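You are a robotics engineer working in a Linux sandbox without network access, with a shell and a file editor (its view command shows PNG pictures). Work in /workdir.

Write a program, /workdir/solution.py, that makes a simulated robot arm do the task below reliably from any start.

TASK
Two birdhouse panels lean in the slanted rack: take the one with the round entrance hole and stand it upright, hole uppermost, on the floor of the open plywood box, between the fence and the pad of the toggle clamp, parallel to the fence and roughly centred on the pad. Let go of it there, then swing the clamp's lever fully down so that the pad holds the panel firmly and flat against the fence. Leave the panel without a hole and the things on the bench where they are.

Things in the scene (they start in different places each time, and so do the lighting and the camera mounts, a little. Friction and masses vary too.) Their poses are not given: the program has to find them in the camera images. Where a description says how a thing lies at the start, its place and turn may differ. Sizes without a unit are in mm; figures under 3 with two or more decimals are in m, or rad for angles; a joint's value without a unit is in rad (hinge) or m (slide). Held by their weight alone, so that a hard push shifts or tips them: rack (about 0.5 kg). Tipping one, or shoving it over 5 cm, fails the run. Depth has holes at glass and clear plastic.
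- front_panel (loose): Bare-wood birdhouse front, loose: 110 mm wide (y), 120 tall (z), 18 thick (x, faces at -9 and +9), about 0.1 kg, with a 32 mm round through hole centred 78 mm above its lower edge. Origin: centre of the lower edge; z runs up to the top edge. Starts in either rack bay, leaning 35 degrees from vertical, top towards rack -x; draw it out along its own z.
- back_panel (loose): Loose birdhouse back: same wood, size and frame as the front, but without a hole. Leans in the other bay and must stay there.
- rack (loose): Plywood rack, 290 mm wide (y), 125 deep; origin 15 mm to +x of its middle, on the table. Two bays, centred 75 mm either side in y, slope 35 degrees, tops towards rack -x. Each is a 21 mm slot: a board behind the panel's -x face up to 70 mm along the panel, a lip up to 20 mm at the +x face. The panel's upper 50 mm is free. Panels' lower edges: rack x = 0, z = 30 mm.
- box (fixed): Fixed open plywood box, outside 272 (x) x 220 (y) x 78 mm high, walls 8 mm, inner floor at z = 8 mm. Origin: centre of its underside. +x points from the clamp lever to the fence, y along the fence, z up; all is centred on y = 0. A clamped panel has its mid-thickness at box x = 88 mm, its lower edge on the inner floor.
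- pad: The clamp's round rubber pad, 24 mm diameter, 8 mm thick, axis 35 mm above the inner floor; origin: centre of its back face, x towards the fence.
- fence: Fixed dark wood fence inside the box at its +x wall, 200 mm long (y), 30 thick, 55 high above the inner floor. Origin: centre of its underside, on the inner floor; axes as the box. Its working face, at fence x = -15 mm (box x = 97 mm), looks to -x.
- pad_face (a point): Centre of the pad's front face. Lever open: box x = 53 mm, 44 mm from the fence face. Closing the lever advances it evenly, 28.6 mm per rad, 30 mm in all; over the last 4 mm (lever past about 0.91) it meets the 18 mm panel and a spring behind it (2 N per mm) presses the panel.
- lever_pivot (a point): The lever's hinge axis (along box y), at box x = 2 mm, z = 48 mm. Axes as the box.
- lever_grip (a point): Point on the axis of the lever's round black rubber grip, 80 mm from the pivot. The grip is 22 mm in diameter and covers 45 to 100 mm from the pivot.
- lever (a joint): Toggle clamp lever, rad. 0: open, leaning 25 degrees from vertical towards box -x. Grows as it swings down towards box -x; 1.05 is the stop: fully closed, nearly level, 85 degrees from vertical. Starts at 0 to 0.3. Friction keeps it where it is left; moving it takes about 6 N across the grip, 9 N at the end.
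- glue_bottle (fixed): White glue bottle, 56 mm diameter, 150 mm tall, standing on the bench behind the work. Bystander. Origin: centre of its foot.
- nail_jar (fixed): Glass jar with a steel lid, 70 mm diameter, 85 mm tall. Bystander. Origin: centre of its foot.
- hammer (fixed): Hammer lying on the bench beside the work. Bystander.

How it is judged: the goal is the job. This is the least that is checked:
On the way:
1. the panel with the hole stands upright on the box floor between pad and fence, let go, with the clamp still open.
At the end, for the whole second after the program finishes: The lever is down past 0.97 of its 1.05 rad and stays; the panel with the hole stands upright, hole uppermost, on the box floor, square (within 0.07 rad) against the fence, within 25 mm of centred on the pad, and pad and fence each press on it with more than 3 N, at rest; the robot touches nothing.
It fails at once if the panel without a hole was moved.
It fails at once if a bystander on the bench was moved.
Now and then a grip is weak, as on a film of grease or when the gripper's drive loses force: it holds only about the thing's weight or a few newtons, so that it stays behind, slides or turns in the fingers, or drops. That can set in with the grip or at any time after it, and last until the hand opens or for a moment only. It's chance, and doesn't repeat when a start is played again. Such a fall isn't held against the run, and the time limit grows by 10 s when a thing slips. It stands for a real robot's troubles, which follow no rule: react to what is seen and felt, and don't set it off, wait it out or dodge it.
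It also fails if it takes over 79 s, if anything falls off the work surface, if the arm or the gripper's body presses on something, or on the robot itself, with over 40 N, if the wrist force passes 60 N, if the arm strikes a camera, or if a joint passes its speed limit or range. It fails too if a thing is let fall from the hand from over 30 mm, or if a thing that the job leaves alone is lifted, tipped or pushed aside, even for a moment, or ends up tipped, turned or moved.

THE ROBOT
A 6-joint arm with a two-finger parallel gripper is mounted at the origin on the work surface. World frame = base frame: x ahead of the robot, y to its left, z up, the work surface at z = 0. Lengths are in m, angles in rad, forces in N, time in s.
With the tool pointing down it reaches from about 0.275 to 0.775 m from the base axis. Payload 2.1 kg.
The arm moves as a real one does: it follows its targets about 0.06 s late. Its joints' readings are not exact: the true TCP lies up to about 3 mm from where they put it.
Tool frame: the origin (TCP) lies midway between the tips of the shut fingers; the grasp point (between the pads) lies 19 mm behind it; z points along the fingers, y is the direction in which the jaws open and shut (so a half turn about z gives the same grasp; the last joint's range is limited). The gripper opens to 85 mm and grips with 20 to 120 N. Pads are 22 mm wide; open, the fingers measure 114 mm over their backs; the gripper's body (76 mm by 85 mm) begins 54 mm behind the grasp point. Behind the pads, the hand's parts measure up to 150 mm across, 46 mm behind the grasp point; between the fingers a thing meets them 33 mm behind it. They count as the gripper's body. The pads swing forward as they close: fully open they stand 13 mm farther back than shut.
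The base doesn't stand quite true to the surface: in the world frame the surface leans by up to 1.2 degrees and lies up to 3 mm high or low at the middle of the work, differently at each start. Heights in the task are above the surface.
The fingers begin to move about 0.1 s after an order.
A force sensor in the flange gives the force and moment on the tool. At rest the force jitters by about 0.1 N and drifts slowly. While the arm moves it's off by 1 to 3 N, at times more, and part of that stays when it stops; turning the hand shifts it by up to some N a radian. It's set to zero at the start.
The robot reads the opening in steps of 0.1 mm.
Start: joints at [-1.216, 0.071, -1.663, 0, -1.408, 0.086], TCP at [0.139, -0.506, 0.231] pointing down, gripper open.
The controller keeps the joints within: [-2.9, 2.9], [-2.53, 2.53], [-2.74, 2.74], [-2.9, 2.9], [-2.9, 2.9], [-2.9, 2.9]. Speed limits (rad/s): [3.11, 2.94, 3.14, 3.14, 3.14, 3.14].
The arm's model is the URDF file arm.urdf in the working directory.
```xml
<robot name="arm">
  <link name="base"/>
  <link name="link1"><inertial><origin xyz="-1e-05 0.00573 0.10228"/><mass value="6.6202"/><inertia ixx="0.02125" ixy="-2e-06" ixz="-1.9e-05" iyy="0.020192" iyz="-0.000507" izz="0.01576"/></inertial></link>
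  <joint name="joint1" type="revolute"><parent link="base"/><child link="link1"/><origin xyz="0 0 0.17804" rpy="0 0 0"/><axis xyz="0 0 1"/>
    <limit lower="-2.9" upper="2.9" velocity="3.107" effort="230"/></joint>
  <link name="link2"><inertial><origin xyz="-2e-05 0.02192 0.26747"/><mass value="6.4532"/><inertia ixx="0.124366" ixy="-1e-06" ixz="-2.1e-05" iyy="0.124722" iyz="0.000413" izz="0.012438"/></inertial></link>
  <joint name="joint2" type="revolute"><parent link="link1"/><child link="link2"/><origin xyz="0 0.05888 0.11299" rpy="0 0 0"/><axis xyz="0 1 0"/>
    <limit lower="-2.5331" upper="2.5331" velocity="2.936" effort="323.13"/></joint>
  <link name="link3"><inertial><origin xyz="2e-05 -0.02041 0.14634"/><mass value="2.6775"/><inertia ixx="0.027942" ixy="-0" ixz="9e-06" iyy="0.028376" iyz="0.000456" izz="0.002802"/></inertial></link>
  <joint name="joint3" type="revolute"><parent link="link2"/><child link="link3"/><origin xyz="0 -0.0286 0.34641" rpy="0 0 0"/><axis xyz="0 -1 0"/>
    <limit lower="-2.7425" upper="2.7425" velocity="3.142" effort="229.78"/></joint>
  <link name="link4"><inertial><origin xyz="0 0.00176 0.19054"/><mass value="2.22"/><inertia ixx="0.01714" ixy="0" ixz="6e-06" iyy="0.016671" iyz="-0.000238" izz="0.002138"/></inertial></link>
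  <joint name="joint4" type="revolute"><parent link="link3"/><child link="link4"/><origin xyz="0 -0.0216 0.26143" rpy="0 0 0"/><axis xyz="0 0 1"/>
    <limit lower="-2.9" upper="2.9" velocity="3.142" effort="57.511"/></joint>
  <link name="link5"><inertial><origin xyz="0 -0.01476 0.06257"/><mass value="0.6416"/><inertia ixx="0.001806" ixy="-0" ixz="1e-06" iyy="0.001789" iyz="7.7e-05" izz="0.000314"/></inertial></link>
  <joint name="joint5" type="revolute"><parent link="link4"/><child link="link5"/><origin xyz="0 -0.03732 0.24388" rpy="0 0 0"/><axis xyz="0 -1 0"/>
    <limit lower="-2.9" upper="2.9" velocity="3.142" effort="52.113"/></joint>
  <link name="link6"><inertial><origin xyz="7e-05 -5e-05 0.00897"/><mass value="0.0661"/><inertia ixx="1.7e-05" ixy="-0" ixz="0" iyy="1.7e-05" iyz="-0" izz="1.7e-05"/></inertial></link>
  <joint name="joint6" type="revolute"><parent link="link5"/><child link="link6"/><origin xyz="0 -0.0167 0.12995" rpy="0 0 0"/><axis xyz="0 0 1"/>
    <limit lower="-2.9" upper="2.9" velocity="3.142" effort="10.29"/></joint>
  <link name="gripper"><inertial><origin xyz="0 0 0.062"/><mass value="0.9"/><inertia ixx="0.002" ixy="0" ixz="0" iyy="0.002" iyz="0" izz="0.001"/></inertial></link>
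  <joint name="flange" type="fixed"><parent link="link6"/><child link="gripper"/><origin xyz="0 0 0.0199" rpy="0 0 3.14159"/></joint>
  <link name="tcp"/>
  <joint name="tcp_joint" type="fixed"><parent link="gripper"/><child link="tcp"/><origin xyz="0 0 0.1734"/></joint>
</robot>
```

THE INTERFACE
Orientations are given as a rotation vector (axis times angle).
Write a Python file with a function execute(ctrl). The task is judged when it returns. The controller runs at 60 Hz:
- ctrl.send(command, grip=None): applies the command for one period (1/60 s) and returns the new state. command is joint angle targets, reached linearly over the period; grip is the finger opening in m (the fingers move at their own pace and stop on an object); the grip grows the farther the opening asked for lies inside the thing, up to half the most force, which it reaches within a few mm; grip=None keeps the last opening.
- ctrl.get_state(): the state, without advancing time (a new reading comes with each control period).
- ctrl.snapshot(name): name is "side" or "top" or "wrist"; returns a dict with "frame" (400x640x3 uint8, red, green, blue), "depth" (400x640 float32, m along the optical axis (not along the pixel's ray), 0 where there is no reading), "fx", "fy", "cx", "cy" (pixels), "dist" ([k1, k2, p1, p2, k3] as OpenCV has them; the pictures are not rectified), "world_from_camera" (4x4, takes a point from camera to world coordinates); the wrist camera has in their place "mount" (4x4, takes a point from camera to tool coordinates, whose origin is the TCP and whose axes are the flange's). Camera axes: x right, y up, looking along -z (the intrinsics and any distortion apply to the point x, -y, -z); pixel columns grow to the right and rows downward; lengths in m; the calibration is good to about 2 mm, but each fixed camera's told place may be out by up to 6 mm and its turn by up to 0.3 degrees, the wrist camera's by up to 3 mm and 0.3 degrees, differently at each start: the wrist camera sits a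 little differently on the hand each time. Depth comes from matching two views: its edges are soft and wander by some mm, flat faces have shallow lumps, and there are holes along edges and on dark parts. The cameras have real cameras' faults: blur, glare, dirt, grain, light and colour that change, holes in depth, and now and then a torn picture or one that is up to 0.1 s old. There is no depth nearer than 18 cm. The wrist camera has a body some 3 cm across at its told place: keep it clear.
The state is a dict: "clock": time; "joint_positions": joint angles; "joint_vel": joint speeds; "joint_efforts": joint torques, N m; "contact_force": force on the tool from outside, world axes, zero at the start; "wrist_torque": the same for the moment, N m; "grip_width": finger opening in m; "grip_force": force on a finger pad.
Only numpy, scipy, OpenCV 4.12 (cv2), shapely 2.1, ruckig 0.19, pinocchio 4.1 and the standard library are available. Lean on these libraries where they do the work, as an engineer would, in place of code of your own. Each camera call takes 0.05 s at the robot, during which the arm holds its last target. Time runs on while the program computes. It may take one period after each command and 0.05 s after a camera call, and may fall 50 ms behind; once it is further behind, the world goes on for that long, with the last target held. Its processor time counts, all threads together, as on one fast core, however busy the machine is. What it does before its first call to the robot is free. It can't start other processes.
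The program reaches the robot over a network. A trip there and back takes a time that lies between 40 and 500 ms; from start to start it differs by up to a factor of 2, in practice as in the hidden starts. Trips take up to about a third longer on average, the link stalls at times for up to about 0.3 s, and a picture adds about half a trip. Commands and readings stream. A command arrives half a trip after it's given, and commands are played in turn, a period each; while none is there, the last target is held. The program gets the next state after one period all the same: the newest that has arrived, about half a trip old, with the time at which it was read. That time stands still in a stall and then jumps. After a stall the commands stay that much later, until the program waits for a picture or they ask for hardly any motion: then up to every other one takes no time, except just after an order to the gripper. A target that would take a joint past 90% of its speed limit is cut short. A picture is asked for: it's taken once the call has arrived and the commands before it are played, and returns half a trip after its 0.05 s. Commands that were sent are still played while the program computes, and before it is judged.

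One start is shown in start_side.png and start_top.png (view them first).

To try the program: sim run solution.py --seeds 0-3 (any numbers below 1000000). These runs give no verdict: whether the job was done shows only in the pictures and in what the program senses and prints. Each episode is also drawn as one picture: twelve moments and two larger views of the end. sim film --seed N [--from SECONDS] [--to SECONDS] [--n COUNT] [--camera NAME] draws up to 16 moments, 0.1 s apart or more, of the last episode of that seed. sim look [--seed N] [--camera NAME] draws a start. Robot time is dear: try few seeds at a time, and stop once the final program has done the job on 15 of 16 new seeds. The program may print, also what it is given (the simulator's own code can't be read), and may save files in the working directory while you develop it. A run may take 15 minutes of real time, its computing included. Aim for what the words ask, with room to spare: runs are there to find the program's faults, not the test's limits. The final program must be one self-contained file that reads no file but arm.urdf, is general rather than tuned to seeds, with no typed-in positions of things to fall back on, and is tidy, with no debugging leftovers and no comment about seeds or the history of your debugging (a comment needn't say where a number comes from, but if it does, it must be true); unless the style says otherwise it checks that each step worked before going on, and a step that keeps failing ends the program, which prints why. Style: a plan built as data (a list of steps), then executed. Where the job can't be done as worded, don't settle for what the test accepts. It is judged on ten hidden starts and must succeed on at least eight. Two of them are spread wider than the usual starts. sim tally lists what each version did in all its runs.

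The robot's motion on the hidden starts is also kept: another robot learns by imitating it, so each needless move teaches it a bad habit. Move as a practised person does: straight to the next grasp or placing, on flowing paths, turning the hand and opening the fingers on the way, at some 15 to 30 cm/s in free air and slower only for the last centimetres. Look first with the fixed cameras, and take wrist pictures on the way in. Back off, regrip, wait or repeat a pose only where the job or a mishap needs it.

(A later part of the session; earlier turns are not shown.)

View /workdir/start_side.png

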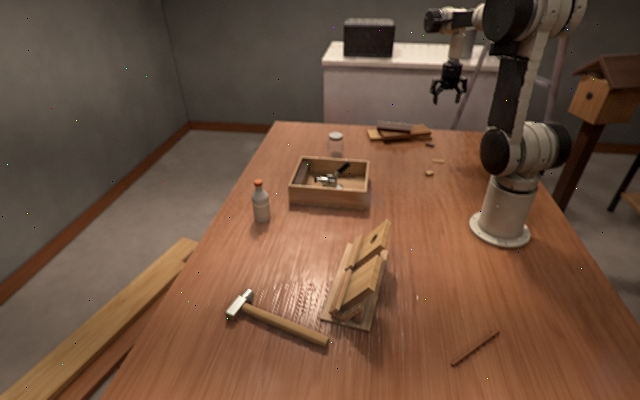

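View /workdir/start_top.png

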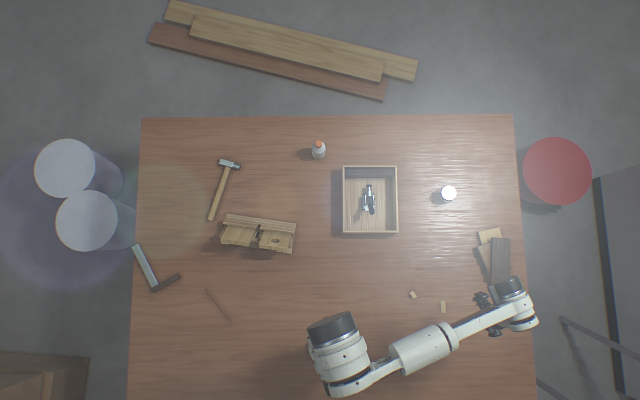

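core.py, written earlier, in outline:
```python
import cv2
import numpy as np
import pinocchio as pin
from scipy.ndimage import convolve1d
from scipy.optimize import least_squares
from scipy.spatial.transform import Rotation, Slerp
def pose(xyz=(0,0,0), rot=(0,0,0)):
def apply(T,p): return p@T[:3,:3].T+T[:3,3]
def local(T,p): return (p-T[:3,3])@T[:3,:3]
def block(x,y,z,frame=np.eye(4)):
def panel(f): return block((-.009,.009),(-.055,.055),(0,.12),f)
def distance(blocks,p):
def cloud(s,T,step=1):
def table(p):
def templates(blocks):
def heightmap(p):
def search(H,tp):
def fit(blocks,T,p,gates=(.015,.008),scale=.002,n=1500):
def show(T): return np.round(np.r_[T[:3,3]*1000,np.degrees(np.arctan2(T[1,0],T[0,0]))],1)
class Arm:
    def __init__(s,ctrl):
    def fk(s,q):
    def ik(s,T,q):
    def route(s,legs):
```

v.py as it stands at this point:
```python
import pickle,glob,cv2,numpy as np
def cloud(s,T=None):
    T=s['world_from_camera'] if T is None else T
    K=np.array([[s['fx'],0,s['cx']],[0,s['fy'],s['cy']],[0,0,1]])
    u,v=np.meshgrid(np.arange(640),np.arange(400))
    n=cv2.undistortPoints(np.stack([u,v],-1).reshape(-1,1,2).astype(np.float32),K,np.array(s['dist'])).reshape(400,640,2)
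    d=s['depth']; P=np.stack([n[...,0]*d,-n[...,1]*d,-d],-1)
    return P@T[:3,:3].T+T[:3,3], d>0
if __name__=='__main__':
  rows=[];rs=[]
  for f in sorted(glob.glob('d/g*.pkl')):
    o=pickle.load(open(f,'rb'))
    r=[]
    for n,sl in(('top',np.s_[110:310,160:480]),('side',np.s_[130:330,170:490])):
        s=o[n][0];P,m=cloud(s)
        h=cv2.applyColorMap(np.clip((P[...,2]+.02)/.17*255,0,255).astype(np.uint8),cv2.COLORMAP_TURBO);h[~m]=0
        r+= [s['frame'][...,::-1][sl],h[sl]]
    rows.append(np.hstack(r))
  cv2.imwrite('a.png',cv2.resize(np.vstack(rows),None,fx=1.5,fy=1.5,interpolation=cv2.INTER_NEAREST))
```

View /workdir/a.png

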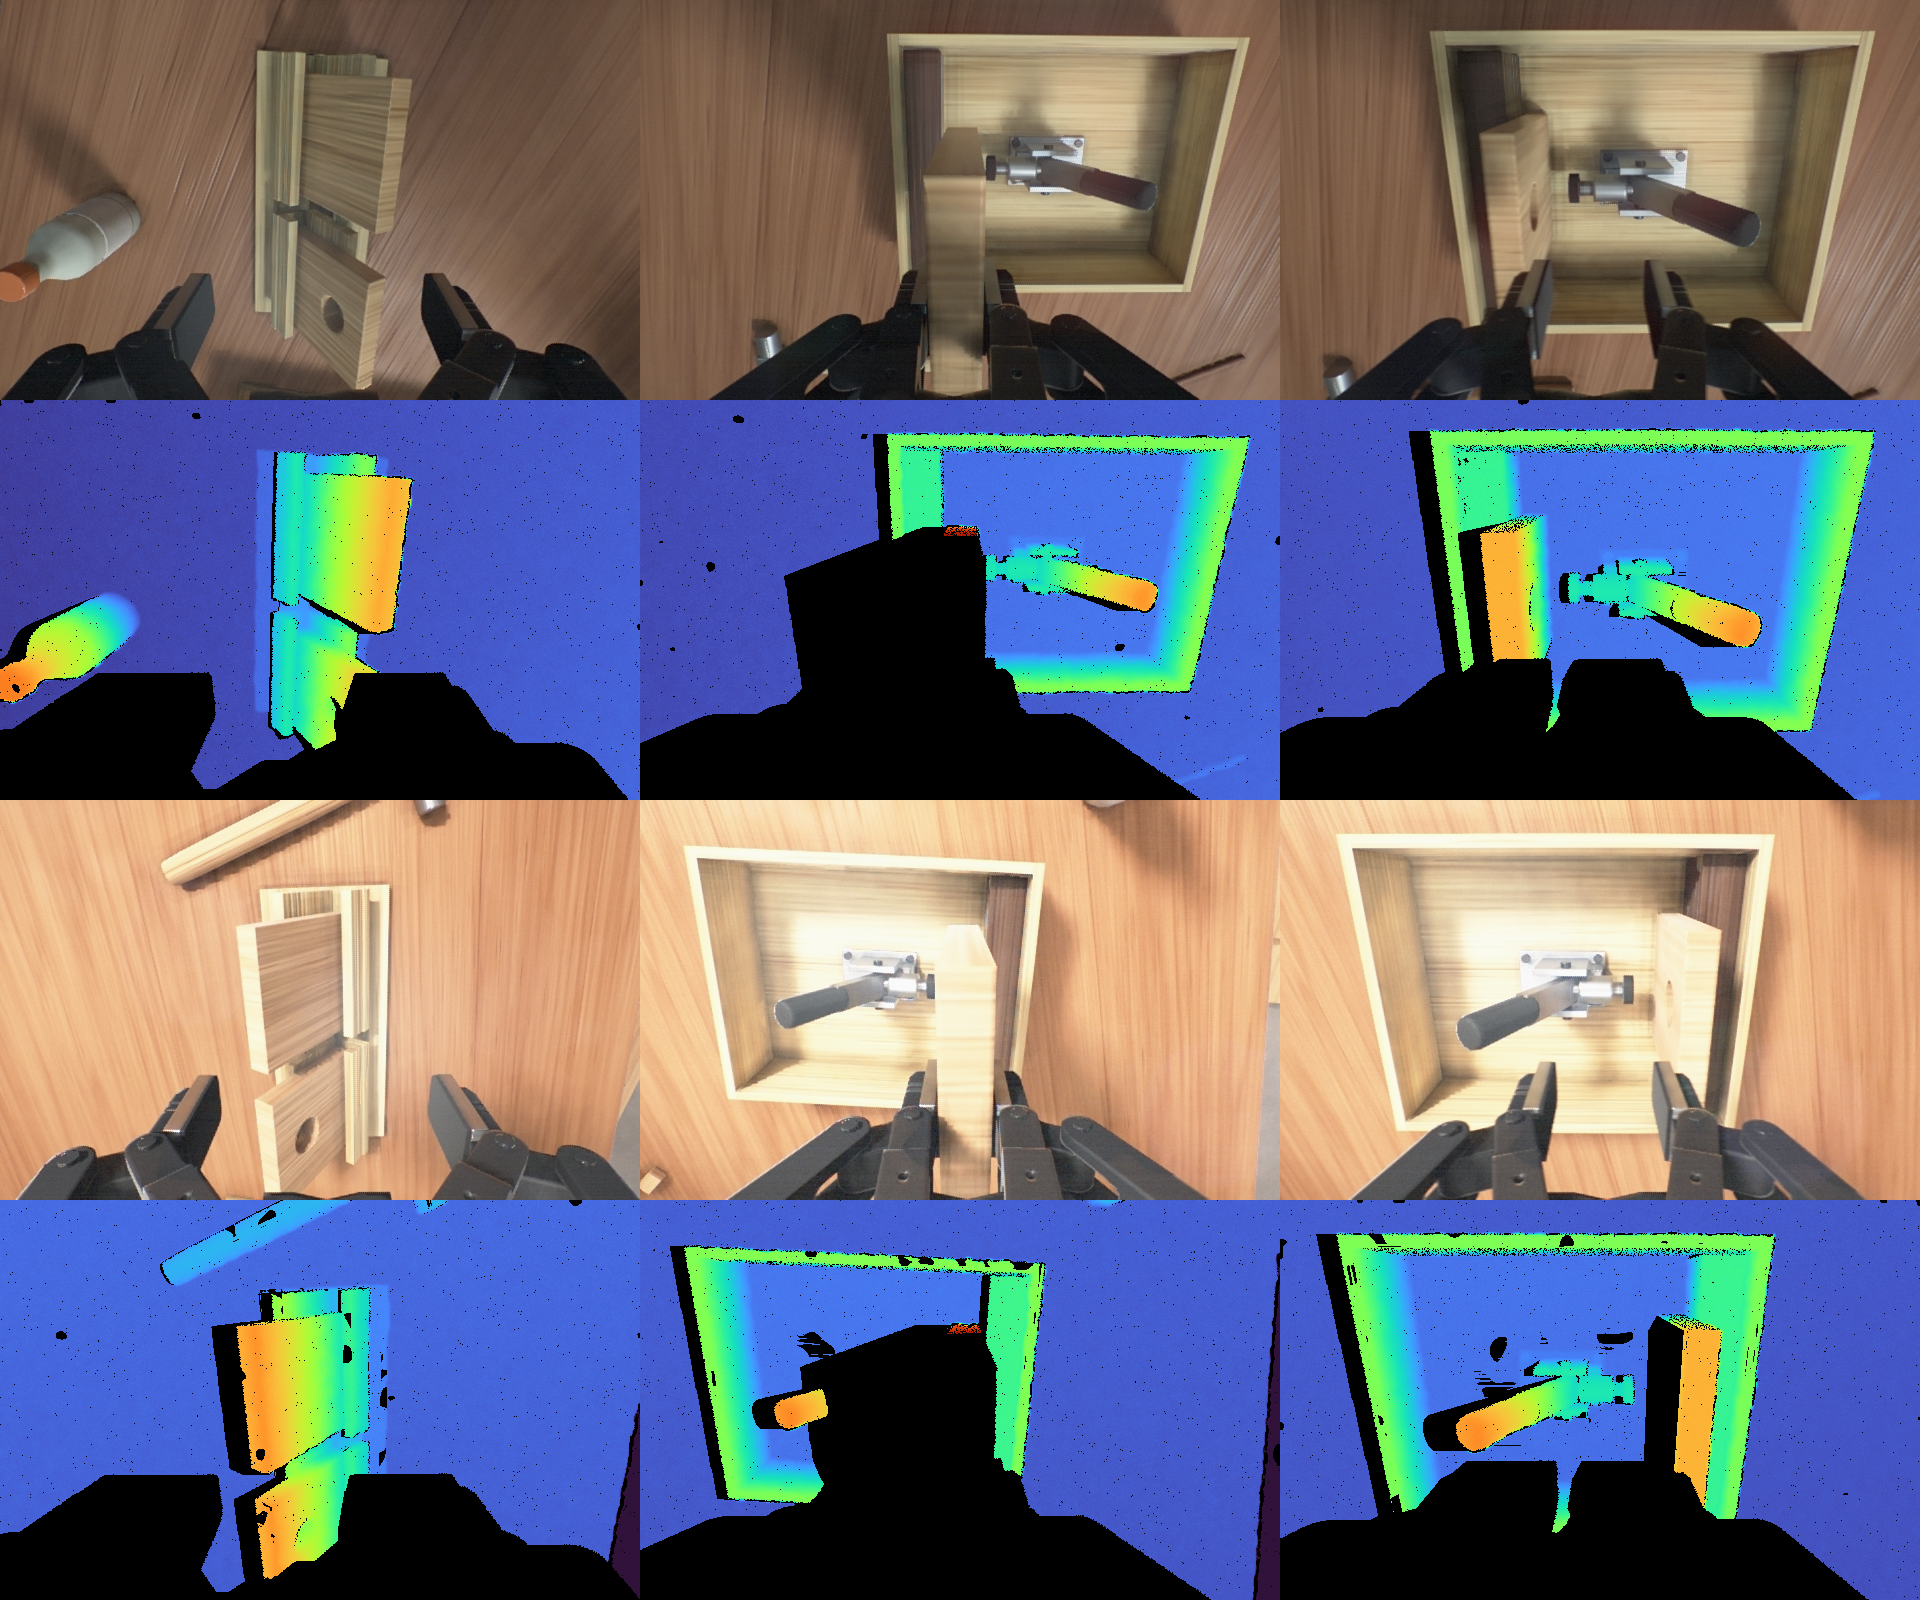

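```bash
cd /workdir; cat > v4.py <<'E'
from core import *
from v import cloud as full
import pickle,glob
a=Arm(None);rows=[]
np.set_printoptions(suppress=True,linewidth=200,precision=1)
BOXF=BOX
for f in sorted(glob.glob('d/m*.pkl')):
    o=pickle.load(open(f,'rb'));r=[];print(f)
    s=o['box'];p=cloud(s,s['mount']);q=p[(p[:,2]<.11)&(abs(p[:,1])<.02)&(abs(p[:,0])<.08)]
    print(len(q),np.percentile(q*1000,[2,25,50,75,98],axis=0))
    for k in('box','stand','end'):
        s=o[k];T=a.fk(s['state']['joint_positions'])@s['mount'];p=cloud(s,T);F,e,n=fit(BOX,o['B'],p);q=local(F,p)
        print(k,show(F),'floor',np.median(q[(abs(q[:,0])<.07)&(abs(abs(q[:,1])-.07)<.02)&(q[:,2]<.02),2])*1000,'fence',np.median(q[(abs(q[:,0]-.11)<.008)&(abs(q[:,1])<.09)&(q[:,2]<.08),2])*1000,
         'table',np.median(q[(abs(q[:,0])>.16)&(abs(q[:,0])<.2)&(q[:,2]<.02),2])*1000)
        if k!='box':
            G,e,n=fit([panel(np.eye(4))],F@pose((.085,0,.008)),p[q[:,2]>.085],(.015,.006));print('  panel',show(np.linalg.inv(F)@G),e,n)
        l=q[(abs(q[:,1])<.006)]-[.002,0,.048];rr=np.hypot(l[:,0],l[:,2]);l=l[(rr>.05)&(rr<.095)&(l[:,0]<0)&(l[:,2]>0)]
        print('  lever',len(l),np.median(np.arctan2(-l[:,0],l[:,2])+np.arcsin(.0105/np.hypot(l[:,0],l[:,2])))-np.radians(25))
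    s=o['rack'];T=a.fk(s['state']['joint_positions'])@s['mount'];q=local(o['R2'],cloud(s,T));print('rack table',np.median(q[(abs(q[:,0])>.1)&(abs(q[:,0])<.15)&(abs(q[:,2])<.02),2])*1000)
    s=o['side2'];p=local(a.fk(s['q']),cloud(s,s['world_from_camera']));p=p[(abs(p)<.12).all(1)]
    im=np.zeros((480,960,3),np.uint8)
    for x,y,z in p*2000: cv2.circle(im,(int(x+240),int(z+240)),2,(255,255,255),-1);cv2.circle(im,(int(y+720),int(z+240)),2,(255,255,255),-1)
    cv2.rectangle(im,(130,160),(350,400),(0,0,255));cv2.rectangle(im,(702,160),(738,400),(0,0,255))
    rows.append(np.hstack([im,cv2.resize(o['box']['frame'][100:400,240:420,::-1],(576,960))[:480],cv2.resize(o['end']['frame'][...,::-1],(768,480))]))
cv2.imwrite('a.png',np.vstack(rows))
E
python3 v4.py
```

View /workdir/a.png

```text
d/m43_22.pkl
176 [[50.3 -9.4 42. ]
 [53.8 -5.6 45.9]
 [54.1 -1.3 56.5]
 [54.3  2.8 66.7]
 [54.5  8.1 97.2]]
box [433.3 219.2   3.3  12.4] floor 7.816258644265848 fence 63.610624160978944 table 0.19790251045071106
  lever 859 0.14740562429604004
stand [432.7 218.7   2.6  12.3] floor 7.755570957299963 fence 63.35437164434359 table 0.019131471257514136
  panel [86.1  0.8  8.5 -0.3] 0.00033297604069092157 1519
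  lever 1103 0.15064174635826116
end [433.1 218.6   3.7  12.4] floor 7.8482597834946235 fence 63.64957444222657 table -1.4870125452373495
  panel [87.8  0.6  8.7 -0. ] 0.000391278972727907 1584
  lever 1013 1.0654528667814243
rack table -0.0017262862374357434
d/m56_-13.pkl
167 [[53.7 -7.3 41.9]
 [54.8 -3.7 49.4]
 [55.1 -0.5 57.8]
 [55.4  4.5 65.2]
 [55.8  8.7 93. ]]
box [ 557.1 -127.9    5.1  -14.1] floor 7.09276151288815 fence 63.266877123322764 table 0.7702365684465626
  lever 449 0.07019938462619929
stand [ 555.4 -129.2    0.7  -14.4] floor 7.814695071275246 fence 63.24342151137384 table 0.19883345130972283
  panel [85.   2.2  8.3  0.4] 0.00039755752321135596 1847
  lever 918 0.0615827978679539
end [ 556.  -130.1    1.8  -14.4] floor 8.082542108613369 fence 63.396182353118306 table -0.40250773800481976
  panel [88.1  2.2  8.7  0. ] 0.0004005894586051745 1534
  lever 960 1.0600332197635154
rack table -0.024667416839737433
```

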